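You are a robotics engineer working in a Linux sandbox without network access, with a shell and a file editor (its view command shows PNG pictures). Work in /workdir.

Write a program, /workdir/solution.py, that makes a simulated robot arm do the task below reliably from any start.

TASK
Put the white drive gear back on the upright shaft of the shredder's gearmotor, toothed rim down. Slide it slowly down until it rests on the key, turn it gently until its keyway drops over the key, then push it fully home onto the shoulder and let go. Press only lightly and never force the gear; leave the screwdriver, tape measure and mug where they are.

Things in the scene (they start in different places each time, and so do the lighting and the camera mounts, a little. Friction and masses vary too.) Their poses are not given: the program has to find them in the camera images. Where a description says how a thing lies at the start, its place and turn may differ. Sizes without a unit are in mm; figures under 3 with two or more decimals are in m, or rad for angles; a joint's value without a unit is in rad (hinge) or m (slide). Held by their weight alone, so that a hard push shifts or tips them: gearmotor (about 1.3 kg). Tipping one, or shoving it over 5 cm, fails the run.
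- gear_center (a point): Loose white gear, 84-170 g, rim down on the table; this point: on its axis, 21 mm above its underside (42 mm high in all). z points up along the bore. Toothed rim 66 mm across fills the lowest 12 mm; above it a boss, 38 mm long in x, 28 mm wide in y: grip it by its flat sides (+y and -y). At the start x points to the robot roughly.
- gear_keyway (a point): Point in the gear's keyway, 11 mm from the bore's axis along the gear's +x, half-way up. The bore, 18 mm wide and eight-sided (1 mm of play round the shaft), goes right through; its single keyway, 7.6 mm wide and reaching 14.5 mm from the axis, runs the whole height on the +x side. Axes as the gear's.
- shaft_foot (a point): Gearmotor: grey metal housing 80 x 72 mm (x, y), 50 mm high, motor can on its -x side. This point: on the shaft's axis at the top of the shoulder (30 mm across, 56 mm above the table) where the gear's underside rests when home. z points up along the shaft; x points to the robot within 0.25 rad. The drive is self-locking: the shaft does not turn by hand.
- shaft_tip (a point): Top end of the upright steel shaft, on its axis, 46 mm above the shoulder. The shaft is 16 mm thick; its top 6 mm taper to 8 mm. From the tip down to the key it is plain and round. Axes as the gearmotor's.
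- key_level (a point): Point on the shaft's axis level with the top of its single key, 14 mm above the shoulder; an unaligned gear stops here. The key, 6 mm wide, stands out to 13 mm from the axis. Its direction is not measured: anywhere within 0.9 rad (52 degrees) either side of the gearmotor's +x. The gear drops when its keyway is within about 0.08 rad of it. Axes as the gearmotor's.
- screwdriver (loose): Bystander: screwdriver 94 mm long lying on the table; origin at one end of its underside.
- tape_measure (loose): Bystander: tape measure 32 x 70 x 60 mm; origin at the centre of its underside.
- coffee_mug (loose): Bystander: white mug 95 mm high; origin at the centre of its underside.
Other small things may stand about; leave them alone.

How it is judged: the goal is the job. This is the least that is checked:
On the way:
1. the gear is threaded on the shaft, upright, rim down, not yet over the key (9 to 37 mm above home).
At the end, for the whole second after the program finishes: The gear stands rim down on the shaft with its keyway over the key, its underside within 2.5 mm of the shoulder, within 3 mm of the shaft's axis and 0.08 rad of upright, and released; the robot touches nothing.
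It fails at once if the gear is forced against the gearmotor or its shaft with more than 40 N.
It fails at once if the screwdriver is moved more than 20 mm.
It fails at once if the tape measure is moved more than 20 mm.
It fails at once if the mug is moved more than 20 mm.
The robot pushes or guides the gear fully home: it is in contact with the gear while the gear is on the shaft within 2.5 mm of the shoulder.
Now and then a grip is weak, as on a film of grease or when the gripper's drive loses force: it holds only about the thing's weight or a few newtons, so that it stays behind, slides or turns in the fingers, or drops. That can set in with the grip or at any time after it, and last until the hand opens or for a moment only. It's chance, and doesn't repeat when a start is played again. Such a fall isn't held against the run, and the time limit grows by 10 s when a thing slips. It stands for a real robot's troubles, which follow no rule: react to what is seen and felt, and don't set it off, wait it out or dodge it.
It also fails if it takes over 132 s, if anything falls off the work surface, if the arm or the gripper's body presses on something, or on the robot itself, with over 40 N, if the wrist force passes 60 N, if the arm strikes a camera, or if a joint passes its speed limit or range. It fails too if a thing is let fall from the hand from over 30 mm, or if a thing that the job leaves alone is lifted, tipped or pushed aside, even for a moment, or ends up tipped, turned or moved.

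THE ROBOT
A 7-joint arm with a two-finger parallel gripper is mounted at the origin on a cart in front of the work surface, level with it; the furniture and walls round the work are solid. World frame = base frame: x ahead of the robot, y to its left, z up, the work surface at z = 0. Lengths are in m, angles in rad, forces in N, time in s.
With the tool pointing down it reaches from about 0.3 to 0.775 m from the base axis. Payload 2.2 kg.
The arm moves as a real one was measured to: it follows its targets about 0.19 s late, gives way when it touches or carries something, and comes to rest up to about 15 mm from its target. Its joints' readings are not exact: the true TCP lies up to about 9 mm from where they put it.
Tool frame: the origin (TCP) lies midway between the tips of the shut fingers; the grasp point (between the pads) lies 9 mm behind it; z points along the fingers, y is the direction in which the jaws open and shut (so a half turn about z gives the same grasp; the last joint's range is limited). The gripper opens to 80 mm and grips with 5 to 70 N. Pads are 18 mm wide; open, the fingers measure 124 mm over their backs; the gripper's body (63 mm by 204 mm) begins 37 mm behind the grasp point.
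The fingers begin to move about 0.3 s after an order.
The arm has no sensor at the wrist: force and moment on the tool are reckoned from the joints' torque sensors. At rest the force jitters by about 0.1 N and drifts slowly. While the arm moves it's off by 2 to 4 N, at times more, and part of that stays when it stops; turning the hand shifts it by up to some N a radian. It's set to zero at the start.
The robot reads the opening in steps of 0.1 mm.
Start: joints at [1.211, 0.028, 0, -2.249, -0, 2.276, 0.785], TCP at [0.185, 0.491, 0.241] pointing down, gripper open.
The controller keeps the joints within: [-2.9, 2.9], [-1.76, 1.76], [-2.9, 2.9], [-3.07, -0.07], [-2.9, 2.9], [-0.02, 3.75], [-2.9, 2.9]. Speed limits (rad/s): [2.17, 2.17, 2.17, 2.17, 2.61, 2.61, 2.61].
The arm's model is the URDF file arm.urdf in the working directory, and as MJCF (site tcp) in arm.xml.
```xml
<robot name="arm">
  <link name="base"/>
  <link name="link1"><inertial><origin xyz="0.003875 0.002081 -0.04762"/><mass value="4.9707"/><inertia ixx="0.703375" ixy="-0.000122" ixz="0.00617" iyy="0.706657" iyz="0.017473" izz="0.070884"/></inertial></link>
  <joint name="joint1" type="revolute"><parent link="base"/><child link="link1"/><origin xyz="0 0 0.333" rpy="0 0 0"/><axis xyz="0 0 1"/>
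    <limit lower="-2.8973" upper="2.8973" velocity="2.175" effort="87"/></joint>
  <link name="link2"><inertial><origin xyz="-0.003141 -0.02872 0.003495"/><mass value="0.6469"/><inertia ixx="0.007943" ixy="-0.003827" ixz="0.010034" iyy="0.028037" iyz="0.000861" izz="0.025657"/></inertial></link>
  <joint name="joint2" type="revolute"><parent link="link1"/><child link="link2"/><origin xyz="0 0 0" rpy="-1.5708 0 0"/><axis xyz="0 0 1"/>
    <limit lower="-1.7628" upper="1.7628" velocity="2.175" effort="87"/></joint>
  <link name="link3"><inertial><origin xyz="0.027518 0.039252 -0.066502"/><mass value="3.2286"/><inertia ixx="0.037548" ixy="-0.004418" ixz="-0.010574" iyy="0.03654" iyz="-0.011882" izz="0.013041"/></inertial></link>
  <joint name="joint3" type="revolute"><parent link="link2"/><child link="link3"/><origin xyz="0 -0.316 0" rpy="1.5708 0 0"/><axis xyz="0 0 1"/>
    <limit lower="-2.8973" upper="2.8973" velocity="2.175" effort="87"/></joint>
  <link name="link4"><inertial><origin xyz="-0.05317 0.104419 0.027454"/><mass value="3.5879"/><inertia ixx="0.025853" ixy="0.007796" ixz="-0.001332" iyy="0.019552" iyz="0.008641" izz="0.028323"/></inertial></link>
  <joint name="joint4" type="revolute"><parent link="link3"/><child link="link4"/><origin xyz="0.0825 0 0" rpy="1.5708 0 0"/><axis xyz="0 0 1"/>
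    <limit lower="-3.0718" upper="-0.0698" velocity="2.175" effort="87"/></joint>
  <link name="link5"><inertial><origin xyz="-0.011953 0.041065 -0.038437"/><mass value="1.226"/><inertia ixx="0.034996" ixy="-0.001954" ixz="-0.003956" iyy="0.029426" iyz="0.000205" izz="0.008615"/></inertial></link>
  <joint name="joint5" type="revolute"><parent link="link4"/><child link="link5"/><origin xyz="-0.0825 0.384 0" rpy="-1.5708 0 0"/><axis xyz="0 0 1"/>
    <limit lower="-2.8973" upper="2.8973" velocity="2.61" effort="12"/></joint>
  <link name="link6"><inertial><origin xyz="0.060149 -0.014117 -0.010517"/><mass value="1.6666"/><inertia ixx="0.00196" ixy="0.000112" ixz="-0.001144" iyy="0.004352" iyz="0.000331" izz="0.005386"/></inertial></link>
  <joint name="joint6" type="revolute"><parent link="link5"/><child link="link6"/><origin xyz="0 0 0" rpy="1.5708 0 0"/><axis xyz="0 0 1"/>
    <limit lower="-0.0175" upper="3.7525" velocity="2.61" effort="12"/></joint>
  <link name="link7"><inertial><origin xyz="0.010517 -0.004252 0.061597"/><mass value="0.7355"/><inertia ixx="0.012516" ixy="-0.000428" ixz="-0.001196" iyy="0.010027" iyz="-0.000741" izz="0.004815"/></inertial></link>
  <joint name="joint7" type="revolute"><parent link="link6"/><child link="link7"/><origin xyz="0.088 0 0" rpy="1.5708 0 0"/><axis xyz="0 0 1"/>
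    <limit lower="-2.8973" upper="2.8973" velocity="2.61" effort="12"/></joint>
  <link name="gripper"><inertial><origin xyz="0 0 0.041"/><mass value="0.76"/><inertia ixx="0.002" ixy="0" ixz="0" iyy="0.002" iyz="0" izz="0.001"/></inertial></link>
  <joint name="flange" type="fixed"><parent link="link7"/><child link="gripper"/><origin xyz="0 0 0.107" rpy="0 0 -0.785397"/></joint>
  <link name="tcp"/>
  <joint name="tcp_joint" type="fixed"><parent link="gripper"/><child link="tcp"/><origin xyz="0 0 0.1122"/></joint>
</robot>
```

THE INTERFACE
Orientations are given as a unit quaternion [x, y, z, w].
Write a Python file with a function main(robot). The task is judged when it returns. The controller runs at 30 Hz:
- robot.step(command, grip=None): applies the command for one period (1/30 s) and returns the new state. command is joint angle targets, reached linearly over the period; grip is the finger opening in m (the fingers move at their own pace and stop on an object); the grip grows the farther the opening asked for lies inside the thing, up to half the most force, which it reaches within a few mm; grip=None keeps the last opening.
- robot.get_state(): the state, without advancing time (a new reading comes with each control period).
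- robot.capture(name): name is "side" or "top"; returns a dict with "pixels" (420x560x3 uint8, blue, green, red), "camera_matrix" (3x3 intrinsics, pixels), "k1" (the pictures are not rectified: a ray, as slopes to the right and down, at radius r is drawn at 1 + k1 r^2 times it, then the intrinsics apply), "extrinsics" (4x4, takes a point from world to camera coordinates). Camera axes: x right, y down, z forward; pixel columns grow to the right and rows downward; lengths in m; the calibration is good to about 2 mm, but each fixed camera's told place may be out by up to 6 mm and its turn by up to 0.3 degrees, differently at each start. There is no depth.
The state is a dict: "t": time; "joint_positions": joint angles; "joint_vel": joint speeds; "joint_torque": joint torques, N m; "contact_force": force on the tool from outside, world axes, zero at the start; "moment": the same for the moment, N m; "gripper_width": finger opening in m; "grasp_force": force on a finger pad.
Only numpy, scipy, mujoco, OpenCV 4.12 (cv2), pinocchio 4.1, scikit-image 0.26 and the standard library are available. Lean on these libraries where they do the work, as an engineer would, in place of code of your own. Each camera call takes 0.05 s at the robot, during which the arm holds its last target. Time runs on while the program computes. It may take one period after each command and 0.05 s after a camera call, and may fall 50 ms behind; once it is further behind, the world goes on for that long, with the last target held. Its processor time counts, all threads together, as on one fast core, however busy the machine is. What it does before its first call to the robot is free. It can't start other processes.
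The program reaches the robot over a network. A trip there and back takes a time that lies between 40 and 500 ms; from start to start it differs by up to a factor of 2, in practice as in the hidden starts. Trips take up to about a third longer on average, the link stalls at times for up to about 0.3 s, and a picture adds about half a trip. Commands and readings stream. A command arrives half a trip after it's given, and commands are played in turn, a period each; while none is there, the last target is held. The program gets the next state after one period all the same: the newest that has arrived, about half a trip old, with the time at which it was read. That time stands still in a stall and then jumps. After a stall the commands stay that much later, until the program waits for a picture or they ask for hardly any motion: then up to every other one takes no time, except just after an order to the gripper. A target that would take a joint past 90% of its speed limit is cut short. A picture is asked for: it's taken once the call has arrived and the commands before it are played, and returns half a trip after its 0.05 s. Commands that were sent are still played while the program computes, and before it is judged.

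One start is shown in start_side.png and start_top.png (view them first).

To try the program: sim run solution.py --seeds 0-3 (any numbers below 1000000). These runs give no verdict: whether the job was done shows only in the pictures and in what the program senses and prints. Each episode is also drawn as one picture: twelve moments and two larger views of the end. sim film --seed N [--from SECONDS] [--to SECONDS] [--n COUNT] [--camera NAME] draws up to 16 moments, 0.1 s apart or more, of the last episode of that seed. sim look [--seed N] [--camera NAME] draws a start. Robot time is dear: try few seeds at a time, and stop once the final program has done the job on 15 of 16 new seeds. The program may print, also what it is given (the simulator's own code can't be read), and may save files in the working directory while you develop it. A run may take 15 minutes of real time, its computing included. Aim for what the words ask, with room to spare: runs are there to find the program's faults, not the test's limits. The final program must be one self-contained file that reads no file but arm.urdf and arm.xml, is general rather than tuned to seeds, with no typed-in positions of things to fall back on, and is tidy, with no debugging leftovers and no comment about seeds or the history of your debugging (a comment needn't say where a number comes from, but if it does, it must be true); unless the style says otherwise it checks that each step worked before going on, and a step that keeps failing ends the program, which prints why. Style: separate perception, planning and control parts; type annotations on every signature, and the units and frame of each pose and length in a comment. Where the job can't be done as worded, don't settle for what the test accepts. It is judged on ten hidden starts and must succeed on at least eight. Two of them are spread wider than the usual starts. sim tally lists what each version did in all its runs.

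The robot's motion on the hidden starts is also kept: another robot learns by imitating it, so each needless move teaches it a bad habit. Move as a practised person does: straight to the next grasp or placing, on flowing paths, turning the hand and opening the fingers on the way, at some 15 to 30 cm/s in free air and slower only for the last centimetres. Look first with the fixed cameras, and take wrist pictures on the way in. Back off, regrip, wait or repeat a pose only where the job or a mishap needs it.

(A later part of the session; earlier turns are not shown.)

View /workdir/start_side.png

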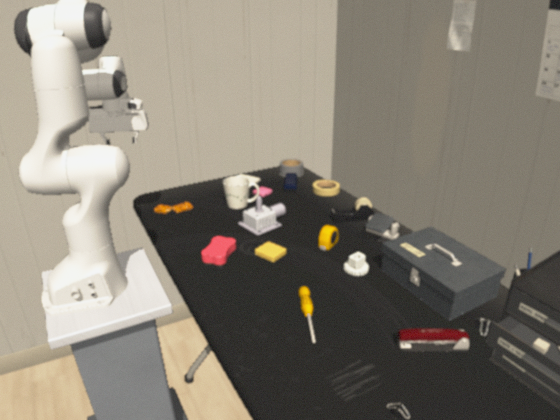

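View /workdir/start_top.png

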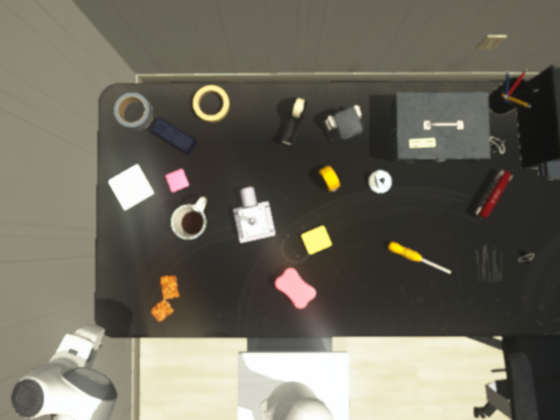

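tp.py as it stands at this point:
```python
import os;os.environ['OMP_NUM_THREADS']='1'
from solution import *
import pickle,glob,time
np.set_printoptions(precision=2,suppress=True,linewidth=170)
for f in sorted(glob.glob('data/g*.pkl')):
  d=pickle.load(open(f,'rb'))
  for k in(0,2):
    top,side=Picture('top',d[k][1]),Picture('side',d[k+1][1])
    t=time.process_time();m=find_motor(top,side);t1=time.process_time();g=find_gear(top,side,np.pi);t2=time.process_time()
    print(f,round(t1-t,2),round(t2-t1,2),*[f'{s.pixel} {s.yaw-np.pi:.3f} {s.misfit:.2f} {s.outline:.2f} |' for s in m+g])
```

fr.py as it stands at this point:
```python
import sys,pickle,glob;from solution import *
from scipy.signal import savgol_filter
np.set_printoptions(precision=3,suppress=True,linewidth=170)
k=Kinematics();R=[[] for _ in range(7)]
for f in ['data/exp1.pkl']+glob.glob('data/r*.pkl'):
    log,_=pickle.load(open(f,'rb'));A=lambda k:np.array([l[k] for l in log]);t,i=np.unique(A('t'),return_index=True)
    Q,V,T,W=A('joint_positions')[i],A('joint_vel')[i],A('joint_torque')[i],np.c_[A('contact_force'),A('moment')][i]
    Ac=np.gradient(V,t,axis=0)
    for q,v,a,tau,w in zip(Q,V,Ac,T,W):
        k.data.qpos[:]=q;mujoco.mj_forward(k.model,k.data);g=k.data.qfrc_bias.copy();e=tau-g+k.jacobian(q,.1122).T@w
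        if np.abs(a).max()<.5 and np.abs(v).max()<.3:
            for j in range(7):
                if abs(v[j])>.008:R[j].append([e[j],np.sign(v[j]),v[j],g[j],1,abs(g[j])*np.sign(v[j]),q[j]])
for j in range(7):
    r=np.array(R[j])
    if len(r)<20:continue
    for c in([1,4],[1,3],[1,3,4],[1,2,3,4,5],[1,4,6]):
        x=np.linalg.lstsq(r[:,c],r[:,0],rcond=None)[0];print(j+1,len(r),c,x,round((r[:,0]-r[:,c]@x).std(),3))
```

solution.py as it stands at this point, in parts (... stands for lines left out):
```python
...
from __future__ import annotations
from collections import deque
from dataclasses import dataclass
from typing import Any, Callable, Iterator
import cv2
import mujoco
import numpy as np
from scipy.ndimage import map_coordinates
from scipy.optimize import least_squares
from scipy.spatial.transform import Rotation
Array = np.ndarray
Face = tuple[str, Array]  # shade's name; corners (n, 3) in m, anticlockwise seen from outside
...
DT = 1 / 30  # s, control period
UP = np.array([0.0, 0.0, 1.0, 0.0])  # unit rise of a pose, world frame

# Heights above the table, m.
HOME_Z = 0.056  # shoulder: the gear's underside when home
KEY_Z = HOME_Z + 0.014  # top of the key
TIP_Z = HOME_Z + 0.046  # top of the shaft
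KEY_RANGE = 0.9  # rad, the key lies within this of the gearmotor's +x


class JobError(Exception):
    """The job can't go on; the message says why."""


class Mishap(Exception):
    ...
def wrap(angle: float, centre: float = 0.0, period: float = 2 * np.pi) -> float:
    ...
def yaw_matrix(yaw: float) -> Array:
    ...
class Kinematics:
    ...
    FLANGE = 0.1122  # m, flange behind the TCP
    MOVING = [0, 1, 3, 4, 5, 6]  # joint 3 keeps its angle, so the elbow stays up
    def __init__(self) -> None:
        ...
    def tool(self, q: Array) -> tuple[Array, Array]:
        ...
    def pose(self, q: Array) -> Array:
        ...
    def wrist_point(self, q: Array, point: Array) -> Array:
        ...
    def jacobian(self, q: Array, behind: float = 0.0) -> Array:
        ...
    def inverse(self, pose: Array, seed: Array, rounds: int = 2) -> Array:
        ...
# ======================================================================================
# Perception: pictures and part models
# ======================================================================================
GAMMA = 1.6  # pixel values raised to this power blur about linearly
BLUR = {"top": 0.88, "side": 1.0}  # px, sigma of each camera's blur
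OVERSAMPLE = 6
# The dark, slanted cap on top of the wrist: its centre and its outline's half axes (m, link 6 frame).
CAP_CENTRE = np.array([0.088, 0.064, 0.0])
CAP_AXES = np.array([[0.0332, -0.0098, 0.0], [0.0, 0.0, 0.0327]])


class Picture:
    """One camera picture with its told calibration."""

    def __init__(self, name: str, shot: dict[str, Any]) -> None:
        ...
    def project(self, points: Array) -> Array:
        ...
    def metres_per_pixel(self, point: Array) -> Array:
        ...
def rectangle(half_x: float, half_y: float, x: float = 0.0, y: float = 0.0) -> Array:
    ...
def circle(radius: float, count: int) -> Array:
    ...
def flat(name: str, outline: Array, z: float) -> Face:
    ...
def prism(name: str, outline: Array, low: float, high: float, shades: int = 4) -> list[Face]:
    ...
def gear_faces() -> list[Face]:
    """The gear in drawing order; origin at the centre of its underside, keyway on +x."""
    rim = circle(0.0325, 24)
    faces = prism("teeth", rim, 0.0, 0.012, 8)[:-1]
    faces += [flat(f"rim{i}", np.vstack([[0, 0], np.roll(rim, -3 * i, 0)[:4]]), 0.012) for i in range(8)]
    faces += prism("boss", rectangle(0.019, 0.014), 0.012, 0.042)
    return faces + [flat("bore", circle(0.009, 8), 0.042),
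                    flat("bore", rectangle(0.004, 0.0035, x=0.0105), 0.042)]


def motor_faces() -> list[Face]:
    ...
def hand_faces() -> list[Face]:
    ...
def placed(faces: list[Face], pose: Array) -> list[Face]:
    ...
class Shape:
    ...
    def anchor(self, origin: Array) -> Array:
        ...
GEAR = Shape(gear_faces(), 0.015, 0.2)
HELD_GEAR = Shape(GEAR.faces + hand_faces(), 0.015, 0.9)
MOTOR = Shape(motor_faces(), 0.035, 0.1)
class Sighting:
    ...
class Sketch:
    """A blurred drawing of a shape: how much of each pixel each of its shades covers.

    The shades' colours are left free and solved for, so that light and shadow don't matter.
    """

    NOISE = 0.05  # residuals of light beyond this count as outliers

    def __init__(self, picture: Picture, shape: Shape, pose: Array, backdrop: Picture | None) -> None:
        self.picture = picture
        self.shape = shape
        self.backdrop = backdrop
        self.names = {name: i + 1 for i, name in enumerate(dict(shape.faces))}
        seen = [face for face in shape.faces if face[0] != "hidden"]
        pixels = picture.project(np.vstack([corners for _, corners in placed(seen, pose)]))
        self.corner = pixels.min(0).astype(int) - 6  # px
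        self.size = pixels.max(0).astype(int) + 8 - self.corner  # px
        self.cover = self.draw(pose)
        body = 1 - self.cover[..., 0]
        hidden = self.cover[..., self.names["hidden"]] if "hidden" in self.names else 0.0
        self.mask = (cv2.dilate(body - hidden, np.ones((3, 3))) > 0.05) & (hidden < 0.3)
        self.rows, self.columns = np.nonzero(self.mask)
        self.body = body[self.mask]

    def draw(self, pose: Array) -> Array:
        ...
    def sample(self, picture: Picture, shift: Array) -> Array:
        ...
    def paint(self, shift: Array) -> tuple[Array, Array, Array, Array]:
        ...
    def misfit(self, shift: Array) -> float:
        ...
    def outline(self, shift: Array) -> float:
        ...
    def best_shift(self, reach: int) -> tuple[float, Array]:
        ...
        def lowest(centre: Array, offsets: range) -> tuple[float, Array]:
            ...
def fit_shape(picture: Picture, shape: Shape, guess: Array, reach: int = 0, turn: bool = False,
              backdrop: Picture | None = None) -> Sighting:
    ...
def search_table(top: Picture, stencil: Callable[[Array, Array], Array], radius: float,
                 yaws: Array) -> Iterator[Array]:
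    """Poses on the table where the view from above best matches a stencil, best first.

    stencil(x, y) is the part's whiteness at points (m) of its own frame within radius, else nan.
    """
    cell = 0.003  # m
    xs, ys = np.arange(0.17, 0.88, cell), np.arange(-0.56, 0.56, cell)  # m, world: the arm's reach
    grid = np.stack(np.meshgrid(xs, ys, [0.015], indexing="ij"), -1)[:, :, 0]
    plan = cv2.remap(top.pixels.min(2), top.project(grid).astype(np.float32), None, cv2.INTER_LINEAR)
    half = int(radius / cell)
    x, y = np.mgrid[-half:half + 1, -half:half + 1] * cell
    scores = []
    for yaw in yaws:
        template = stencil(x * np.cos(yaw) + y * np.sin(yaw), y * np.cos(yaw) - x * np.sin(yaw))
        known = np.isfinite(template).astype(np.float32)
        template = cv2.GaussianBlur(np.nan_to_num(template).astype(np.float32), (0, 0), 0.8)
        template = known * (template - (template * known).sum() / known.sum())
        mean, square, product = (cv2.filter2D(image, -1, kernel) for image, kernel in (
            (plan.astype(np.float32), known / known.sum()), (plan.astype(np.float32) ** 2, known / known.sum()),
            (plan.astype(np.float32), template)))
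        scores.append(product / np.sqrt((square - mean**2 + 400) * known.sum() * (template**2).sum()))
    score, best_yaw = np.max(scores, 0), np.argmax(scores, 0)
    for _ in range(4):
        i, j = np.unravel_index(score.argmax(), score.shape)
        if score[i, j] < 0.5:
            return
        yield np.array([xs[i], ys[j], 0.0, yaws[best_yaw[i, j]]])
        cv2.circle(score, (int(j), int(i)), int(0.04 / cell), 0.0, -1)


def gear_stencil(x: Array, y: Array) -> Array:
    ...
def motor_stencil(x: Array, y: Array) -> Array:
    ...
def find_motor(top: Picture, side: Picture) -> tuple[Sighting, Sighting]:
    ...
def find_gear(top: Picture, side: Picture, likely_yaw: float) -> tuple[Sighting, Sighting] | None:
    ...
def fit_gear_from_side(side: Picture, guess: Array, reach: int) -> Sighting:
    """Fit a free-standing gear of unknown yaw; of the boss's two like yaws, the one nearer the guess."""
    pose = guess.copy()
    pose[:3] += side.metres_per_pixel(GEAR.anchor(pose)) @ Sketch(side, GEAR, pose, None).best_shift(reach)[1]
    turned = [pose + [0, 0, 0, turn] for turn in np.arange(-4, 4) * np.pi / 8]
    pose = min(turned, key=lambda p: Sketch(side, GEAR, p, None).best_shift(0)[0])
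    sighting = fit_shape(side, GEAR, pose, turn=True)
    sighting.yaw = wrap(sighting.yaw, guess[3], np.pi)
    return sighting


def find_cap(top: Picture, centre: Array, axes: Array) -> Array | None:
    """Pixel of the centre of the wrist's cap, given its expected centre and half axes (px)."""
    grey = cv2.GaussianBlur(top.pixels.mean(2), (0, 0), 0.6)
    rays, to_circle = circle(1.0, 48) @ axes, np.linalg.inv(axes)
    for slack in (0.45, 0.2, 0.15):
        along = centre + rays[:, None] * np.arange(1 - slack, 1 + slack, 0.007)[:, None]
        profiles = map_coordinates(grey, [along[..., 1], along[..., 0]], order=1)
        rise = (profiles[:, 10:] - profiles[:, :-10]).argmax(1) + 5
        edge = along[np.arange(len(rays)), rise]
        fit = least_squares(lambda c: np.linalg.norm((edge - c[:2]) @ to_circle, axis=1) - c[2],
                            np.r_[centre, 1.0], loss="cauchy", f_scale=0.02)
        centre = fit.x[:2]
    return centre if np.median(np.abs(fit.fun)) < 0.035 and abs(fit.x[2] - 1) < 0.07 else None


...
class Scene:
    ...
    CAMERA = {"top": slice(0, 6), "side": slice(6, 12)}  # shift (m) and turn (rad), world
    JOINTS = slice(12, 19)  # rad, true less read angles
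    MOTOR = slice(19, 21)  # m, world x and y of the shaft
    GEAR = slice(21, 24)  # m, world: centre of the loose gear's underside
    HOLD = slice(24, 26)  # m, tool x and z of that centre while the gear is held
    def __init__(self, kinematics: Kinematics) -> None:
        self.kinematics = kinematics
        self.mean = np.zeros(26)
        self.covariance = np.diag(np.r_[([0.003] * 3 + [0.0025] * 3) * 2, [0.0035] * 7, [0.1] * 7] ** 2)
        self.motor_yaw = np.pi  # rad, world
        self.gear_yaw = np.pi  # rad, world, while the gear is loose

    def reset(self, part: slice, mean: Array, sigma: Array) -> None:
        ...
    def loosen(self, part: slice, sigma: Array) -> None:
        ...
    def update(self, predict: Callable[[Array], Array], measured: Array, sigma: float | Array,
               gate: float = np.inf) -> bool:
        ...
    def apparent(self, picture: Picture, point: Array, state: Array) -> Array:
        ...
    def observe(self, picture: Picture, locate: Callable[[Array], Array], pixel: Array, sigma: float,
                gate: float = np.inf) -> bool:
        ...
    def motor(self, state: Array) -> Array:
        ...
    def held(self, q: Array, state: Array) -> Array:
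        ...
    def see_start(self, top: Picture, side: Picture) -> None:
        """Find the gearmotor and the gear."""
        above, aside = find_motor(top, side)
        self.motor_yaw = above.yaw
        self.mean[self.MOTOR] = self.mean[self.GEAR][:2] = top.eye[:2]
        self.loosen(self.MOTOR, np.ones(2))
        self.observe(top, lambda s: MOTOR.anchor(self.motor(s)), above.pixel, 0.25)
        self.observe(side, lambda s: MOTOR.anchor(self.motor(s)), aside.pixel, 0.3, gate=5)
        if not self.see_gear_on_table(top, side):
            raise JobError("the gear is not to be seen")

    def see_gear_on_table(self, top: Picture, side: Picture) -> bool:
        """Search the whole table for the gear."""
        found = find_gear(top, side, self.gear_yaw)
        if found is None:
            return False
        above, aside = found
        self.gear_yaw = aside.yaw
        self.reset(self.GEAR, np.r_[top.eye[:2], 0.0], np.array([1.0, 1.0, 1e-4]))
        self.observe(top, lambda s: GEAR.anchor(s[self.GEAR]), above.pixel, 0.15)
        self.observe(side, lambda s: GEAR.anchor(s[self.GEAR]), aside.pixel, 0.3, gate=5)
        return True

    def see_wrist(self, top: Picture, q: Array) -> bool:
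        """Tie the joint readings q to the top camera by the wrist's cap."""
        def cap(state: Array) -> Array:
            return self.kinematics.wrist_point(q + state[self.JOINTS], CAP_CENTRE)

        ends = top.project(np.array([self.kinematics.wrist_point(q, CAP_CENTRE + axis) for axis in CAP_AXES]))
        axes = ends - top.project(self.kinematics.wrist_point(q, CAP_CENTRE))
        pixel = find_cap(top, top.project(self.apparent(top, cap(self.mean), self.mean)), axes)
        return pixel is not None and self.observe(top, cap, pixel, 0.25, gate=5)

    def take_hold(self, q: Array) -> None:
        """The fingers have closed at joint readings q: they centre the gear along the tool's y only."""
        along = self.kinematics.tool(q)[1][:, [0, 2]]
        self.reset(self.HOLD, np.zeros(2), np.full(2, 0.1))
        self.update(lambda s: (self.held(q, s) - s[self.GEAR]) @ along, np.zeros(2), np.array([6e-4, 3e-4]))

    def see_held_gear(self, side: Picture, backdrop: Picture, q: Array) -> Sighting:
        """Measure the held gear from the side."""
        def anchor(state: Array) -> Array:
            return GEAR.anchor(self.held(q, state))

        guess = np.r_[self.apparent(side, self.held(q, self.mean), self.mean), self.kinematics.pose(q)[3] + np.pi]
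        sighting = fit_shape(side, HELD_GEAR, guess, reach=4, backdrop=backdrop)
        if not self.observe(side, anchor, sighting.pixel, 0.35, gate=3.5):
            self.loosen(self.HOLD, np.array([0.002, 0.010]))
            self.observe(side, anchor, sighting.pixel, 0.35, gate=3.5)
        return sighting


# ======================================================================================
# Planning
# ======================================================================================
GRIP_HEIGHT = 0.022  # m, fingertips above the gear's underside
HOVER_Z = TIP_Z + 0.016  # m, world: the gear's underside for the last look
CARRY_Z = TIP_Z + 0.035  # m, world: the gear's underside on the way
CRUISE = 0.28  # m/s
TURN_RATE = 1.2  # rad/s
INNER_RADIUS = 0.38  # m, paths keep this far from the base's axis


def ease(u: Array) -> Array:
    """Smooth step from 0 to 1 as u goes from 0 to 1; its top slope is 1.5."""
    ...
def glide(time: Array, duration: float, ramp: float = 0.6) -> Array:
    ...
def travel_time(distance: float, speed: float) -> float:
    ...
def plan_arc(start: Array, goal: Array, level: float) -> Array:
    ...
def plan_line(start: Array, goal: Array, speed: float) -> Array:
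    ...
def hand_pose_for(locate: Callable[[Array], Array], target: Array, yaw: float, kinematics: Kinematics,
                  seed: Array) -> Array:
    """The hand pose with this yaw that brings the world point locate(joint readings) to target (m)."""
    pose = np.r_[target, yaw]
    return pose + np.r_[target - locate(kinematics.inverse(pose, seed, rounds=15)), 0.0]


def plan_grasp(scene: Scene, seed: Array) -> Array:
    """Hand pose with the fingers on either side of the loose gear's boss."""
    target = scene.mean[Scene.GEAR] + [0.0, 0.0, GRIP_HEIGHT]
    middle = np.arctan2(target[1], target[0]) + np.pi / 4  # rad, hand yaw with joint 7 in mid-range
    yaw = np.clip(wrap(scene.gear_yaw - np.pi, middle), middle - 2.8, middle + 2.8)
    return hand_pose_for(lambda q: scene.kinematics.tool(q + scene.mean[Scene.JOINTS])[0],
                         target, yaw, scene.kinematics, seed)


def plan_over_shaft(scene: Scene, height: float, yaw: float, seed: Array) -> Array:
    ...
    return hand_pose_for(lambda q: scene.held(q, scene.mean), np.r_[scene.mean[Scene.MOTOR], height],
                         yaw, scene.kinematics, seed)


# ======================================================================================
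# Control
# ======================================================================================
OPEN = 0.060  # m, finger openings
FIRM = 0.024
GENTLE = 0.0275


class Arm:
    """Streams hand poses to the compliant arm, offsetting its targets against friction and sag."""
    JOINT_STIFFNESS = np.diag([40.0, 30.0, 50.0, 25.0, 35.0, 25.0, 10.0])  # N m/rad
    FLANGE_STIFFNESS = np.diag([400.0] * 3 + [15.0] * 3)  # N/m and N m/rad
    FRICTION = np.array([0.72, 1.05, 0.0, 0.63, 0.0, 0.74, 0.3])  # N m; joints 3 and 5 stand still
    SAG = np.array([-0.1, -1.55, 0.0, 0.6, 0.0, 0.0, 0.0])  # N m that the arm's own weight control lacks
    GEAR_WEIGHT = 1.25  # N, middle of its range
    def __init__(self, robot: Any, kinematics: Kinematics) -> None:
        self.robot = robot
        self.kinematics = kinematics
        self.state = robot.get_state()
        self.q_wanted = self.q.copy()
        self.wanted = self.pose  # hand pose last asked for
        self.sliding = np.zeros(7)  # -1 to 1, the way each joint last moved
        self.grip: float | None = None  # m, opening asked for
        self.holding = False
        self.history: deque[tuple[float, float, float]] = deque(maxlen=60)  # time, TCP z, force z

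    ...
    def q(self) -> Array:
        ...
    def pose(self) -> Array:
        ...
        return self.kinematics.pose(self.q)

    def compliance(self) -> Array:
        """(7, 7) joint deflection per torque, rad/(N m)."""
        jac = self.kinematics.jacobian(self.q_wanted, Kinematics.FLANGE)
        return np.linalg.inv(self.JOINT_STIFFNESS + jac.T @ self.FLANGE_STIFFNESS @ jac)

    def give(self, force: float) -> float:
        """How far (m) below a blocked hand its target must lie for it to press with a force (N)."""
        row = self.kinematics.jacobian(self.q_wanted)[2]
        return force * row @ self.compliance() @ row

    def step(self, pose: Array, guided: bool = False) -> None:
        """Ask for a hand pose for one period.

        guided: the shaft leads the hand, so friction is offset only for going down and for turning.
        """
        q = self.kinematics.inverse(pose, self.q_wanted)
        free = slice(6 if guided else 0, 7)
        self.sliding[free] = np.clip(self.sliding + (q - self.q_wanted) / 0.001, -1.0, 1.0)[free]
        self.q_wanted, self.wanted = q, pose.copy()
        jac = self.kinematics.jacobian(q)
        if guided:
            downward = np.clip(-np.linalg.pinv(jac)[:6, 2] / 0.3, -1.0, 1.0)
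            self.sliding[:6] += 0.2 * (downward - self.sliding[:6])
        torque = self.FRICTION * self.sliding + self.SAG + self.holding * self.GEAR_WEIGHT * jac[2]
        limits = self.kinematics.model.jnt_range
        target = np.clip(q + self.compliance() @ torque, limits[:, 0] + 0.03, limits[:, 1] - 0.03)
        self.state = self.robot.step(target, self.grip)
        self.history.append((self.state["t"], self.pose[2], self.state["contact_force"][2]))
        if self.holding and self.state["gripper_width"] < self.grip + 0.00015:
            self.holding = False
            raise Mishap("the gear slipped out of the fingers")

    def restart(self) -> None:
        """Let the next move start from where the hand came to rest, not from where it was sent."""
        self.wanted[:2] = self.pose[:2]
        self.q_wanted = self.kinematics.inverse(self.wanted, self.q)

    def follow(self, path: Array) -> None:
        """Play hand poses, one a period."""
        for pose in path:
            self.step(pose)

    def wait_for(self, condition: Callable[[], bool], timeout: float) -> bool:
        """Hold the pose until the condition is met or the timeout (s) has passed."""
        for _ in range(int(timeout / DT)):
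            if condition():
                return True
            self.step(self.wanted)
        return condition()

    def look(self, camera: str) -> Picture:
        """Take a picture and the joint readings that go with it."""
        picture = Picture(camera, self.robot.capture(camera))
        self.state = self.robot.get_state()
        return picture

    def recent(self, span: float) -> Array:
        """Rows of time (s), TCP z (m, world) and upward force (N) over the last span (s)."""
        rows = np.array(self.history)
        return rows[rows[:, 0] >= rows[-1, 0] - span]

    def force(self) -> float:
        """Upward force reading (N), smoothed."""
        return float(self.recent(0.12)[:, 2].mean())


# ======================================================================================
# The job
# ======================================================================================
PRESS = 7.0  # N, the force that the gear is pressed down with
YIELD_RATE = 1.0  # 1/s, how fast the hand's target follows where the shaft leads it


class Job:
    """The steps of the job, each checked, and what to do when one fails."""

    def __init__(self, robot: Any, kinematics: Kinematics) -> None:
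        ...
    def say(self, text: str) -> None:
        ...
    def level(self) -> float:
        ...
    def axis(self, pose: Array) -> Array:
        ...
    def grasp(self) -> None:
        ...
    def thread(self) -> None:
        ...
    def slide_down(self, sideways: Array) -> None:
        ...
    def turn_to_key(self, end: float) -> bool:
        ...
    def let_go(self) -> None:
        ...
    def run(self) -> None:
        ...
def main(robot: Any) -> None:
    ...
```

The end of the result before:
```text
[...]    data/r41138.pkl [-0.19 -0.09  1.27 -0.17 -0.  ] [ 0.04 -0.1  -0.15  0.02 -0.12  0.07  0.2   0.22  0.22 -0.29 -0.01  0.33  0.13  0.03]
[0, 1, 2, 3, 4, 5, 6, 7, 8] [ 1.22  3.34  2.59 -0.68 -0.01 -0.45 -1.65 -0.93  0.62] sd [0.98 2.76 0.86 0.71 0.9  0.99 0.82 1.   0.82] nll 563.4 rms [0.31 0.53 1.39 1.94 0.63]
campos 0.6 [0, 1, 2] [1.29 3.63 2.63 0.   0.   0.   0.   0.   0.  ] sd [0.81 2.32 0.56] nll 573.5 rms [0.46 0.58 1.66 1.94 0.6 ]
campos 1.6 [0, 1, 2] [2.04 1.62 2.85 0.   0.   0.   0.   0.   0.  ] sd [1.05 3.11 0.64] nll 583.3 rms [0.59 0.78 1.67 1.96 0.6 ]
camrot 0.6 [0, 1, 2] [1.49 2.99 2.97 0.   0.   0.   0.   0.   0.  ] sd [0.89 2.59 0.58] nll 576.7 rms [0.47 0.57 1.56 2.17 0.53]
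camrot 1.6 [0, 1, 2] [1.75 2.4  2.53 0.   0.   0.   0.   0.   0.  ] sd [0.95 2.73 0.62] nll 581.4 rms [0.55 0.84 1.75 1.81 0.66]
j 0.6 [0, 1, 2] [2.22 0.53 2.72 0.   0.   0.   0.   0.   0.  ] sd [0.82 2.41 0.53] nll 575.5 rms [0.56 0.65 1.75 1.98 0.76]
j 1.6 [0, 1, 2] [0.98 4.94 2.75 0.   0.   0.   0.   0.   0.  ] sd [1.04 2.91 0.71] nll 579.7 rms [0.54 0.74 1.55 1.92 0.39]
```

```bash
cd /workdir; python - <<'E'
s=open('solution.py').read()
def rep(a,b):
    global s
    assert s.count(a)==1,(s.count(a),a)
    s=s.replace(a,b)
def between(a,b,new):
    global s
    i=s.index(a);j=s.index(b,i) if b else len(s);s=s[:i]+new+s[j:]
rep('[0.088, 0.064, 0.0]','[0.0895, 0.0667, 0.0026]')
rep('''KEY_RANGE = 0.9''','''BOSS_LENGTH, BOSS_WIDTH = 0.038, 0.028  # m, along the gear's x and y
KEY_RANGE = 0.9''')
rep('rectangle(0.019, 0.014), 0.012','rectangle(BOSS_LENGTH / 2, BOSS_WIDTH / 2), 0.012')
# ---- sketch with a shared region
between('    def __init__(self, picture: Picture, shape: Shape, pose: Array, backdrop','    def draw(','''    def __init__(self, picture: Picture, shape: Shape, pose: Array, backdrop: Picture | None = None,
                 region: Sketch | None = None) -> None:
        """backdrop shows the scene without the shape; region is a sketch whose pixels to compare on."""
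        self.picture, self.shape, self.backdrop = picture, shape, backdrop
        self.names = {name: i + 1 for i, name in enumerate(dict(shape.faces))}
        seen = [face for face in shape.faces if face[0] != "hidden"]
        pixels = picture.project(np.vstack([corners for _, corners in placed(seen, pose)]))
        self.corner = region.corner if region else pixels.min(0).astype(int) - 6  # px
        self.size = region.size if region else pixels.max(0).astype(int) + 8 - self.corner  # px
        self.cover = self.draw(pose)
        body = 1 - self.cover[..., 0]
        hidden = self.cover[..., self.names["hidden"]] if "hidden" in self.names else 0.0
        self.mask = region.mask if region else (cv2.dilate(body - hidden, np.ones((3, 3))) > 0.05) & (hidden < 0.3)
        self.rows, self.columns = np.nonzero(self.mask)
        self.body = body[self.mask]

''')
s=s.replace('Sketch(side, GEAR, pose, None)','Sketch(side, GEAR, pose)').replace('Sketch(side, GEAR, p, None)','Sketch(side, GEAR, p)')
rep('''def find_cap(''','''def gear_height_on_shaft(side: Picture, backdrop: Picture, motor: Array, gear_yaw: float) -> float | None:
    """HOME_Z or KEY_Z, whichever the gear on the shaft looks to be at, or None if the shaft is bare.

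    motor is the gearmotor's pose as this camera has it; gear_yaw is in rad, world frame.
    """
    def assembly(*heights: float) -> Shape:
        gears = [placed(GEAR.faces, np.array([0.0, 0.0, z, gear_yaw - motor[3]])) for z in heights]
        tip = prism("tip", circle(0.006, 8), TIP_Z - 0.004, TIP_Z, 1) if heights == (HOME_Z,) else []
        return Shape(sum(gears, MOTOR.faces) + tip, MOTOR.anchor_z, 0.6)

    region = Sketch(side, assembly(HOME_Z, KEY_Z), motor)
    shapes = {None: assembly(), HOME_Z: assembly(HOME_Z), KEY_Z: assembly(KEY_Z)}
    misfits = {}
    for height, shape in shapes.items():
        pixel = fit_shape(side, shape, motor, reach=2, backdrop=backdrop).pixel
        anchor = shape.anchor(motor)
        pose = motor + np.r_[side.metres_per_pixel(anchor) @ (pixel - side.project(anchor)), 0.0]
        misfits[height] = Sketch(side, shape, pose, backdrop, region).misfit(np.zeros(2, int))
    print(misfits)
    return min(misfits, key=misfits.get)


def find_cap(''')
rep('''        self.gear_yaw = np.pi  # rad, world, while the gear is loose
''','''        self.gear_yaw = np.pi  # rad, world; while the gear is held, as it was when gripped
''')
rep('''aside.pixel, 0.3, gate=5)
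        if not self''','''aside.pixel, 0.4, gate=5)
        if not self''')
rep('''    def see_wrist(''','''    def see_gear_nearby(self, side: Picture) -> bool:
        """Look for the gear on the table close to where it last stood."""
        guess = np.r_[self.apparent(side, self.mean[self.GEAR], self.mean), self.gear_yaw]
        sighting = fit_shape(side, GEAR, guess, reach=4, turn=True)
        if sighting.outline < 0.88 or abs(sighting.yaw - self.gear_yaw) > 0.3:
            return False
        self.gear_yaw = sighting.yaw
        self.loosen(self.GEAR, np.array([0.006, 0.006, 0.0]))
        return self.observe(side, lambda s: GEAR.anchor(s[self.GEAR]), sighting.pixel, 0.3, gate=3.5)

    def see_gear_on_shaft(self, side: Picture, backdrop: Picture) -> float | None:
        """Height (m, world) of the loose gear's underside on the shaft; None if it isn't there."""
        motor = np.r_[self.apparent(side, self.motor(self.mean), self.mean), self.motor_yaw]
        height = gear_height_on_shaft(side, backdrop, motor, self.gear_yaw)
        if height is not None:
            self.reset(self.GEAR, self.motor(self.mean) + [0.0, 0.0, height], np.array([0.1, 0.1, 1e-4]))
            self.update(lambda s: s[self.GEAR][:2] - s[self.MOTOR], np.zeros(2), 0.001)
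        return height

    def see_wrist(''')
between('    def see_held_gear(','# ====','''    def see_held_gear(self, side: Picture, backdrop: Picture, q: Array) -> bool:
        """Measure the held gear from the side; if it's not where expected, it has slid in the fingers."""
        def anchor(state: Array) -> Array:
            return GEAR.anchor(self.held(q, state))

        guess = np.r_[self.apparent(side, self.held(q, self.mean), self.mean), self.kinematics.pose(q)[3] + np.pi]
        pixel = fit_shape(side, HELD_GEAR, guess, reach=4, backdrop=backdrop).pixel
        if self.observe(side, anchor, pixel, 0.35, gate=3.5):
            return True
        self.loosen(self.HOLD, np.array([0.003, 0.010]))
        return self.observe(side, anchor, pixel, 0.35, gate=3.5)


''')
between('def plan_grasp(','# ====','''def reachable_yaw(yaw: float, place: Array, period: float = 2 * np.pi) -> float:
    """The like of a hand yaw (rad) that keeps joint 7 in range at a place (m, world), or the nearest to it."""
    middle = np.arctan2(place[1], place[0]) + np.pi / 4
    return float(np.clip(wrap(yaw, middle, period), middle - 2.75, middle + 2.75))


def shaft_clearance(scene: Scene, yaw: float) -> float:
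    """Gap (m) between the shaft and the hand's body when that grips the gear on the table at a yaw (rad)."""
    shaft = ((scene.motor(scene.mean) - scene.mean[Scene.GEAR]) @ yaw_matrix(yaw))[:2]
    return float(np.linalg.norm(np.maximum(np.abs(shaft) - HAND_HALF_SIZE, 0.0)) - 0.008)


def plan_grasp(scene: Scene, yaw: float, seed: Array) -> Array:
    """Hand pose with this yaw that has the fingers on either side of the loose gear's boss."""
    return hand_pose_for(lambda q: scene.kinematics.tool(q + scene.mean[Scene.JOINTS])[0],
                         scene.mean[Scene.GEAR] + [0.0, 0.0, GRIP_HEIGHT], yaw, scene.kinematics, seed)


def plan_placing(scene: Scene, target: Array, yaw: float, seed: Array) -> Array:
    """Hand pose with this yaw that has the centre of the held gear's underside at target (m, world)."""
    return hand_pose_for(lambda q: scene.held(q, scene.mean), target, yaw, scene.kinematics, seed)


def plan_lookouts(place: Array) -> list[Array]:
    """Hand poses, nearest first, that leave both cameras a clear view of a place (m, world) and its surroundings."""
    bearings = [np.arctan2(place[1], place[0]) + 0.7, 1.3]  # rad, about the base's axis
    return [np.array([0.42 * np.cos(b), 0.42 * np.sin(b), 0.24, b]) for b in bearings]


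def plan_aims(scene: Scene, side: Picture) -> Array:
    """Offsets (m, world x and y) from the shaft to try in turn; first along the side camera's line of sight."""
    sight = scene.mean[Scene.MOTOR] - side.eye[:2]
    turn = yaw_matrix(np.arctan2(sight[1], sight[0]))[:2, :2]
    return 0.006 * np.array([[0, 0], [1, 0], [-1, 0], [0, 1], [0, -1]]) @ turn.T


''')
rep('''CRUISE = 0.28''','''HAND_HALF_SIZE = np.array([0.0315, 0.102])  # m, tool x and y of the hand's body
CRUISE = 0.28''')
between('OPEN = 0.060','class Arm','')
rep('''        self.holding = False
        self.history''','''        self.span: float | None = None  # m, width of what the fingers hold
        self.push = 0.0  # N, downward force added to the pose asked for
        self.history''')
between('    def give(self','    def restart(','''    def give(self) -> float:
        """How far (m) the hand gives way vertically per newton."""
        row = self.kinematics.jacobian(self.q_wanted)[2]
        return float(row @ self.compliance() @ row)

    def step(self, pose: Array, guided: bool = False) -> None:
        """Ask for a hand pose for one period; raises Mishap if the fingers lose what they hold.

        guided: contact leads the hand, so friction is offset only for going down and for turning.
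        """
        q = self.kinematics.inverse(pose, self.q_wanted)
        jac = self.kinematics.jacobian(q)
        sliding = np.clip(self.sliding + (q - self.q_wanted) / 0.001, -1.0, 1.0)
        if guided:
            downward = np.clip(-np.linalg.pinv(jac)[:6, 2] / 0.3, -1.0, 1.0)
            sliding[:6] = self.sliding[:6] + 0.2 * (downward - self.sliding[:6])
        self.last_move = pose - self.wanted
        self.q_wanted, self.wanted, self.sliding = q, pose.copy(), sliding
        lift = (self.GEAR_WEIGHT if self.span else 0.0) - self.push
        torque = self.FRICTION * sliding + self.SAG + lift * jac[2]
        limits = self.kinematics.model.jnt_range
        target = np.clip(q + self.compliance() @ torque, limits[:, 0] + 0.03, limits[:, 1] - 0.03)
        self.state = self.robot.step(target, self.grip)
        self.history.append((self.state["t"], self.pose[2], self.state["contact_force"][2]))
        if self.span and self.state["gripper_width"] < self.span - 0.0015:
            self.span = None
            raise Mishap("the gear slipped out of the fingers")

    def brake(self) -> None:
        """Bring a move that was cut off to a smooth stop."""
        while np.abs(self.last_move).max() > 0.001:
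            self.step(self.wanted + 0.7 * self.last_move)

''')
rep('''        self.sliding = np.zeros(7)''','''        self.last_move = np.zeros(4)  # its change over the last period
        self.sliding = np.zeros(7)''')
rep('''    def wait_for(''','''    def settle(self) -> None:
        """Hold the pose for as long as the arm lags behind it."""
        self.follow(np.tile(self.wanted, (8, 1)))

    def wait_for(''')
rep('''            self.step(self.wanted)
        return condition()''','''            self.step(self.wanted)
        return condition()

    def close(self, span: float) -> None:
        """Order the fingers to grip a thing of this width (m) at full force."""
        self.grip = span - 0.004

    def has_closed_on(self, span: float) -> bool:
        """Whether the fingers bear on a thing of about this width (m)."""
        return abs(self.state["gripper_width"] - span) < 0.0012 and self.state["grasp_force"] > 0.5

    def release(self, opening: float) -> None:
        """Stop pressing and open the fingers to a width (m)."""
        width = self.state["gripper_width"]
        self.span, self.grip = None, opening
        start, push = self.wanted.copy(), self.push
        rise = self.pose[2] - start[2] if push else 0.0
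        for share in np.linspace(0.0, 1.0, 7)[1:]:
            self.push = push * (1 - share)
            self.step(start + share * rise * UP)
        if not self.wait_for(lambda: self.state["gripper_width"] > min(width + 0.003, opening - 0.002), 2.0):
            raise JobError("the fingers do not open")''')
between('PRESS = 7.0',None,'''PRESS = 7.0  # N, the load at which a descent comes to a stop
FIRM_PRESS = 13.0  # N, the same where the gear sticks on the way
TURN_PRESS = 5.5  # N, load while turning on the key
FIRM_GRIP = 28.0  # N, a pad force below this is a weak grip
FINGER_ROOM = 0.028  # m, opening beyond the boss
YIELD_RATE = 1.0  # 1/s, how fast the hand's target follows where the shaft leads it
MAX_LEAD = 0.135  # rad; the turn asked for never runs further ahead of the last reading, whatever the link's delay
ATTEMPTS = 5


class Job:
    """The steps of the job, each checked, and what to do when one fails."""

    def __init__(self, robot: Any, kinematics: Kinematics) -> None:
        self.scene = Scene(kinematics)
        self.arm = Arm(robot, kinematics)
        top = self.arm.look("top")
        self.backdrop = self.arm.look("side")
        self.scene.see_start(top, self.backdrop)
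        self.spot = self.scene.mean[Scene.GEAR].copy()  # m, world: a free place on the table
        self.on_shaft = False  # where the gear was last seen loose
        self.twist = np.pi  # rad, the held gear's yaw less the hand's
        self.tare = 0.0  # N, upward force reading with nothing touched

    def say(self, text: str) -> None:
        """Print a line with the time."""
        print(f"{self.arm.state['t']:5.1f} s  {text}")

    def level(self) -> float:
        """Height (m, world) of the held gear's underside."""
        return float(self.scene.held(self.arm.q, self.scene.mean)[2])

    def axis(self, pose: Array) -> Array:
        """Where (m, world x and y) a hand pose puts the held gear's axis."""
        return pose[:2] + self.scene.mean[Scene.HOLD][0] * np.array([np.cos(pose[3]), np.sin(pose[3])])

    def carry(self, target: Array, yaw: float) -> None:
        """Take the held gear's underside to target (m, world), over the shaft's height, with a hand yaw (rad)."""
        goal = plan_placing(self.scene, target, yaw, self.arm.q_wanted)
        self.arm.follow(plan_arc(self.arm.wanted, goal, goal[2] + CARRY_Z - target[2]))

    def grasp(self, yaw: float, span: float) -> None:
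        """Grip the loose gear's boss, span (m) wide at this hand yaw (rad), and see the wrist meanwhile."""
        arm, scene = self.arm, self.scene
        arm.grip = span + FINGER_ROOM
        arm.follow(plan_arc(arm.wanted, plan_grasp(scene, yaw, arm.q_wanted), CARRY_Z + GRIP_HEIGHT))
        arm.close(span)
        arm.settle()
        scene.see_wrist(arm.look("top"), arm.q)
        for _ in range(3):
            if not arm.wait_for(lambda: arm.has_closed_on(span), 2.0):
                raise Mishap("the fingers did not close on the boss")
            if arm.wait_for(lambda: arm.state["grasp_force"] > FIRM_GRIP, 0.4):
                scene.take_hold(arm.q)
                arm.span, self.twist = span, np.pi / 2 * np.round((scene.gear_yaw - yaw) / (np.pi / 2))
                self.tare = arm.state["contact_force"][2]
                return
            self.say("the grip is weak; gripping again")
            arm.release(span + 0.010)
            arm.close(span)
        raise Mishap("the grip stays weak")

    def pick_up(self) -> None:
        """Grip the gear by its flat sides; if the shaft is in the hand's way, move the gear clear instead."""
        scene = self.scene
        place = scene.mean[Scene.GEAR]
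        yaw = reachable_yaw(scene.gear_yaw - np.pi, place)
        crosswise = reachable_yaw(scene.gear_yaw + np.pi / 2, place, np.pi)
        if self.on_shaft or shaft_clearance(scene, yaw) > 0.003:
            self.grasp(yaw, BOSS_WIDTH)
        elif shaft_clearance(scene, crosswise) > 0.003:
            self.grasp(crosswise, BOSS_LENGTH)
            self.put_down()
            raise Mishap("the gear stood too near the shaft to be gripped by its flat sides")
        else:
            raise JobError("the gear lies too near the shaft to be gripped")

    def put_down(self) -> None:
        """Stand the held gear on the free place, its keyway towards the robot."""
        scene = self.scene
        away = self.spot - scene.motor(scene.mean)
        place = self.spot + away * max(0.13 / np.linalg.norm(away) - 1, 0.0)
        self.carry(place + [0.0, 0.0, 0.02], reachable_yaw(np.pi - self.twist, place))
        self.arm.settle()
        self.tare = self.arm.state["contact_force"][2]
        self.slide_down(PRESS, 0.0)
        scene.reset(Scene.GEAR, np.r_[scene.held(self.arm.q, scene.mean)[:2], 0.0], np.array([0.003, 0.003, 1e-4]))

    def slide_down(self, force: float, stop: float, sideways: Array | float = 0.0) -> None:
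        """Lower the gear until it rests, shifting it sideways (m, world) at first.

        It slows near the height stop (m, world) where it's expected to rest, and as the load nears
        force (N). Once something leads the gear, the hand yields sideways.
        """
        arm = self.arm
        pose = arm.wanted.copy()
        depth = pose[2] - arm.push * arm.give()  # m, world z where the hand would go if nothing held it
        hang = arm.pose[2] - self.level()  # m, TCP above the gear's underside
        for time in np.arange(0.0, 12.0, DT):
            level, load = arm.pose[2] - hang, arm.force() - self.tare
            if time > 0.9 and load > 0.6 * force and np.ptp(arm.recent(0.3)[:, 1]) < 0.0004:
                return
            if level < stop - 0.028:
                break
            speed = np.interp(depth - hang, [stop - 0.003, stop + 0.003], [0.012, 0.022])
            depth -= speed * ease(time / 0.3) * np.clip(1 - load / force, -0.3, 1.0) * DT
            arm.push += 0.2 * (np.clip(load, 0.0, force) - arm.push)
            pose[2] = depth + arm.push * arm.give()
            pose[:2] += sideways * (ease((time + DT) / 0.5) - ease(time / 0.5))
            guided = level < TIP_Z - 0.008 or (level < TIP_Z and load > PRESS / 2)
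            if guided:
                pose[:2] += YIELD_RATE * DT * (arm.pose[:2] - pose[:2])
            arm.step(pose, guided)
        raise Mishap("the gear did not come to rest")

    def on_key(self) -> bool:
        """Whether the held gear is level with the top of the key."""
        return -0.0025 < self.level() - KEY_Z < 0.0035

    def slide_to_key(self, sideways: Array | float = 0.0) -> None:
        """Lower the gear to the key, or past it if the keyway happens to be in line."""
        self.slide_down(PRESS, KEY_Z, sideways)
        if HOME_Z + 0.0015 < self.level() < TIP_Z - 0.001 and not self.on_key():
            self.slide_down(FIRM_PRESS, KEY_Z)

    def thread(self) -> None:
        """Carry the gear over the shaft, turned to one end of the key's range, check the aim and slide it on."""
        arm, scene = self.arm, self.scene
        yaw = wrap(scene.motor_yaw - np.pi) + KEY_RANGE
        self.carry(np.r_[scene.mean[Scene.MOTOR], HOVER_Z], yaw)
        for aim in plan_aims(scene, self.backdrop):
            arm.settle()
            scene.see_wrist(arm.look("top"), arm.q)
            scene.see_held_gear(arm.look("side"), self.backdrop, arm.q)
            self.tare = arm.state["contact_force"][2]
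            arm.restart()
            goal = plan_placing(scene, np.r_[scene.mean[Scene.MOTOR] + aim, TIP_Z], yaw, arm.q_wanted)
            self.slide_to_key((goal - arm.wanted)[:2])
            if self.level() < TIP_Z - 0.018:
                self.say(f"threaded, resting {1000 * (self.level() - HOME_Z):.1f} mm above home")
                return
            self.say("the bore missed the shaft")
            arm.push = 0.0
            hover = plan_placing(scene, np.r_[scene.mean[Scene.MOTOR], HOVER_Z], yaw, arm.q_wanted)
            arm.follow(plan_line(arm.wanted, np.r_[arm.wanted[:2], hover[2:]], 0.08))
            if arm.state["grasp_force"] < FIRM_GRIP:
                break
        self.put_down()
        raise Mishap("the gear would not go on the shaft as it was held")

    def turn_on_key(self, end: float) -> bool:
        """Turn the lightly pressed gear about the shaft towards a hand yaw (rad); True once it drops."""
        arm = self.arm
        pose = arm.wanted.copy()
        axis, rest = self.axis(pose), arm.pose[2]
        way = np.sign(end - pose[3])
        rate, moment = 0.0, arm.state["moment"][2]
        for _ in range(int(25 / DT)):
            now = arm.pose
            lead = way * (pose[3] - now[3])
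            moment += DT * (arm.state["moment"][2] - moment)
            if now[2] < rest - 0.0013 or way * (moment - arm.state["moment"][2]) > 0.35:
                arm.wanted[3] = now[3] + way * min(lead, 0.07)
                return True
            if way * (end - now[3]) < 0.03:
                return False
            rate += 0.3 * (np.clip((MAX_LEAD - lead) / 0.15, 0.0, 0.22) - rate)
            pose[3] += way * min(rate * DT, abs(end - pose[3]))
            pose[2] += 0.15 * (rest - pose[2])
            arm.push += 0.15 * (TURN_PRESS - arm.push)
            axis += YIELD_RATE * DT * (self.axis(now) - axis)
            pose[:2] += axis - self.axis(pose)
            arm.step(pose, guided=True)
        raise Mishap("the gear will not turn")

    def seat(self) -> None:
        """Turn the threaded gear until its keyway takes the key, and push it onto the shoulder."""
        home, tolerance = HOME_Z, 0.003  # m
        if self.on_key():
            home, tolerance = self.level() - (KEY_Z - HOME_Z), 0.0015
            middle = wrap(self.scene.motor_yaw - np.pi)
            if not any(self.turn_on_key(middle + share * KEY_RANGE) for share in (-1.15, 1.4, -1.4)):
                raise Mishap("the keyway never met the key")
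            self.say(f"the keyway met the key, {self.arm.pose[3] - middle:+.2f} rad from the gearmotor's x")
            self.slide_down(PRESS, home)
            if self.level() > home + tolerance:
                self.slide_down(FIRM_PRESS, home)
        if abs(self.level() - home) > tolerance:
            raise Mishap(f"the hand stopped {1000 * (self.level() - home):+.1f} mm from home")
        self.say(f"pushed home, {1000 * (self.level() - home):+.1f} mm from the expected height")

    def let_go(self) -> None:
        """Open the fingers and lift them clear of the gear and the shaft."""
        arm = self.arm
        arm.release(max(arm.state["gripper_width"] + 0.004, BOSS_WIDTH + FINGER_ROOM))
        clear = CARRY_Z + GRIP_HEIGHT
        if arm.wanted[2] < clear - 0.005:
            arm.follow(plan_line(arm.wanted, arm.wanted + (clear - arm.wanted[2]) * UP, 0.2))

    def locate_gear(self, place: Array) -> float:
        """Find the loose gear after it left the hand over a place (m, world); returns its height (m)."""
        arm, scene = self.arm, self.scene
        was_on_table, self.on_shaft = not self.on_shaft, False
        if np.linalg.norm(place[:2] - scene.mean[Scene.MOTOR]) < 0.04:
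            height = scene.see_gear_on_shaft(arm.look("side"), self.backdrop)
            if height is not None:
                self.on_shaft = True
                return height
        elif was_on_table and np.linalg.norm(place[:2] - scene.mean[Scene.GEAR][:2]) < 0.02:
            if scene.see_gear_nearby(arm.look("side")):
                return 0.0
        for lookout in plan_lookouts(place):
            arm.follow(plan_arc(arm.wanted, lookout, lookout[2]))
            if scene.see_gear_on_table(arm.look("top"), arm.look("side")):
                return 0.0
        raise JobError("the gear is not standing rim down anywhere in view")

    def run(self) -> None:
        """Fit the gear, starting again from wherever a mishap leaves it."""
        arm, scene = self.arm, self.scene
        for _ in range(ATTEMPTS):
            gripped = pushed = False
            try:
                self.pick_up()
                gripped = True
                if self.on_shaft:
                    self.slide_to_key()
                else:
                    self.thread()
                self.seat()
                pushed = True
            except Mishap as mishap:
                self.say(str(mishap))
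            place = arm.pose
            if gripped or arm.span:
                scene.gear_yaw = place[3] + self.twist
            arm.span = None
            arm.brake()
            self.let_go()
            height = self.locate_gear(place)
            if pushed and height == HOME_Z:
                self.say("done: the gear is seen home on the shaft")
                return
            self.say(f"the gear is on the {'shaft' if self.on_shaft else 'table'}, {1000 * height:.0f} mm up")
        raise JobError(f"the gear is not home after {ATTEMPTS} attempts")


def main(robot: Any) -> None:
    """Do the job, or print why it could not be done."""
    try:
        Job(robot, Kinematics()).run()
    except JobError as error:
        print(f"Stopped: {error}")
''')
open('solution.py','w').write(s)
E
cat > tcls.py <<'E'
import os;os.environ['OMP_NUM_THREADS']='1'
import pickle,glob,time;from solution import *
k=Kinematics()
for f in sorted(glob.glob('data/r*.pkl')):
    log,pics=pickle.load(open(f,'rb'));P=[Picture(n,c) for _,n,c,_,_ in pics];sc=Scene(k);sc.see_start(P[0],P[1])
    for p,pp in list(zip(P,pics))[1:]:
        if pp[1]=='side' and pp[0] in('run','locate_gear','__init__'):
            sc.gear_yaw=k.pose(pp[3]['joint_positions'])[3]+np.pi;t=time.time();print(f,pp[0],end=' ');print('   ',sc.see_gear_on_shaft(p,P[1]),round(time.time()-t,2))
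E
python tcls.py
cat > tsearch.py <<'E'
import pickle,glob,solution;from solution import *
import inspect
src=inspect.getsource(search_table).replace('yield np.array([xs[i], ys[j], 0.0,','yield np.array([xs[i], ys[j], score[i,j],').replace('< 0.5','< 0.0');exec(src)
np.set_printoptions(precision=2,suppress=True,linewidth=200)
c=pickle.load(open(sorted(glob.glob('data/g*.pkl'))[0],'rb'))[0][1]
for f in sorted(glob.glob('looks/top*')):
    p=Picture('top',dict(c,pixels=cv2.imread(f)))
    print(*[g[:3] for g in search_table(p,gear_stencil,.045,np.array([3.14]))][:3],'|',*[g[:3] for g in search_table(p,motor_stencil,.125,np.pi+np.linspace(-.6,.6,7))][:3])
E
python tsearch.py
```

```text
data/r29607.pkl __init__ {None: 0.5242413109652657, 0.056: 0.6345985592195039, 0.07: 0.7056669957735109}
    None 0.11
data/r29607.pkl run {None: 1.0450567887578501, 0.056: 0.7429018632888842, 0.07: 0.828168137560675}
    0.056 0.1
data/r30958.pkl __init__ {None: 0.5048812205341734, 0.056: 0.6310643178817813, 0.07: 0.6719187757611512}
    None 0.09
data/r30958.pkl run {None: 0.65650744058474, 0.056: 0.47004550547332163, 0.07: 0.5078494219974495}
    0.056 0.08
data/r33488.pkl __init__ {None: 0.5216013699906453, 0.056: 0.6205228546760261, 0.07: 0.7432330045607575}
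    None 0.08
data/r33488.pkl run {None: 0.6936480852654181, 0.056: 0.4745647882293977, 0.07: 0.5506706833872521}
    0.056 0.1
data/r36076.pkl __init__ {None: 0.5477167442075582, 0.056: 0.6785459332497095, 0.07: 0.834357141298603}
    None 0.08
data/r36076.pkl run {None: 0.8157493730989697, 0.056: 0.5565066405725613, 0.07: 0.6686253774881354}
    0.056 0.09
data/r41138.pkl __init__ {None: 0.5472474752618125, 0.056: 0.649299145766565, 0.07: 0.7702237543279739}
    None 0.09
data/r41138.pkl run {None: 0.8922197945902497, 0.056: 0.6197456616884315, 0.07: 0.754570019926638}
    0.056 0.12
[ 0.55 -0.06  0.95] [0.64 0.36 0.79] [0.35 0.03 0.6 ] | [0.49 0.16 0.93] [0.62 0.49 0.78] [0.33 0.01 0.64]
[ 0.48 -0.34  0.89] [0.63 0.33 0.8 ] [ 0.44 -0.07  0.65] | [0.52 0.11 0.9 ] [0.61 0.47 0.82] [ 0.29 -0.01  0.61]
[ 0.42 -0.17  0.93] [0.65 0.34 0.8 ] [ 0.46 -0.06  0.74] | [0.51 0.27 0.94] [0.32 0.01 0.65] [0.18 0.41 0.52]
[ 0.56 -0.18  0.93] [0.66 0.33 0.78] [ 0.48 -0.08  0.7 ] | [0.65 0.15 0.9 ] [ 0.34 -0.02  0.66] [0.17 0.55 0.54]
[ 0.48 -0.15  0.92] [0.62 0.34 0.79] [ 0.29 -0.03  0.58] | [0.58 0.21 0.93] [ 0.3  -0.01  0.66] [0.61 0.22 0.52]
[ 0.58 -0.29  0.89] [0.64 0.33 0.8 ] [ 0.46 -0.08  0.7 ] | [0.52 0.08 0.94] [0.63 0.47 0.82] [ 0.32 -0.02  0.66]
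[ 0.58 -0.03  0.94] [0.65 0.33 0.8 ] [ 0.47 -0.07  0.72] | [0.46 0.07 0.92] [0.63 0.46 0.82] [ 0.76 -0.38  0.5 ]
[ 0.64 -0.12  0.92] [0.66 0.34 0.76] [ 0.48 -0.07  0.66] | [0.59 0.09 0.9 ] [0.64 0.48 0.82] [ 0.33 -0.01  0.63]
[ 0.63 -0.29  0.91] [0.64 0.32 0.79] [ 0.46 -0.08  0.71] | [0.56 0.15 0.93] [0.62 0.45 0.82] [ 0.32 -0.02  0.64]
[ 0.59 -0.11  0.94] [0.64 0.34 0.79] [ 0.46 -0.06  0.73] | [0.51 0.2  0.94] [ 0.32 -0.    0.65] [0.55 0.19 0.52]
[ 0.37 -0.34  0.85] [0.64 0.35 0.8 ] [ 0.47 -0.05  0.68] | [0.59 0.   0.91] [0.62 0.49 0.8 ] [0.32 0.   0.62]
[ 0.59 -0.25  0.9 ] [0.63 0.34 0.79] [ 0.44 -0.05  0.71] | [0.58 0.12 0.91] [0.62 0.48 0.82] [0.3  0.01 0.63]
[ 0.5  -0.21  0.93] [0.63 0.33 0.81] [ 0.29 -0.02  0.59] | [ 0.48 -0.02  0.94] [0.61 0.46 0.82] [ 0.3  -0.    0.64]
[ 0.54 -0.25  0.91] [0.66 0.35 0.8 ] [ 0.47 -0.04  0.69] | [0.57 0.19 0.91] [0.65 0.49 0.82] [0.33 0.02 0.61]
[ 0.42 -0.19  0.93] [0.66 0.33 0.8 ] [ 0.48 -0.08  0.7 ] | [0.46 0.12 0.94] [0.64 0.46 0.82] [ 0.33 -0.02  0.63]
[ 0.5  -0.08  0.93] [0.66 0.35 0.78] [0.17 0.19 0.66] | [0.46 0.05 0.89] [0.64 0.48 0.82] [0.18 0.42 0.53]
```

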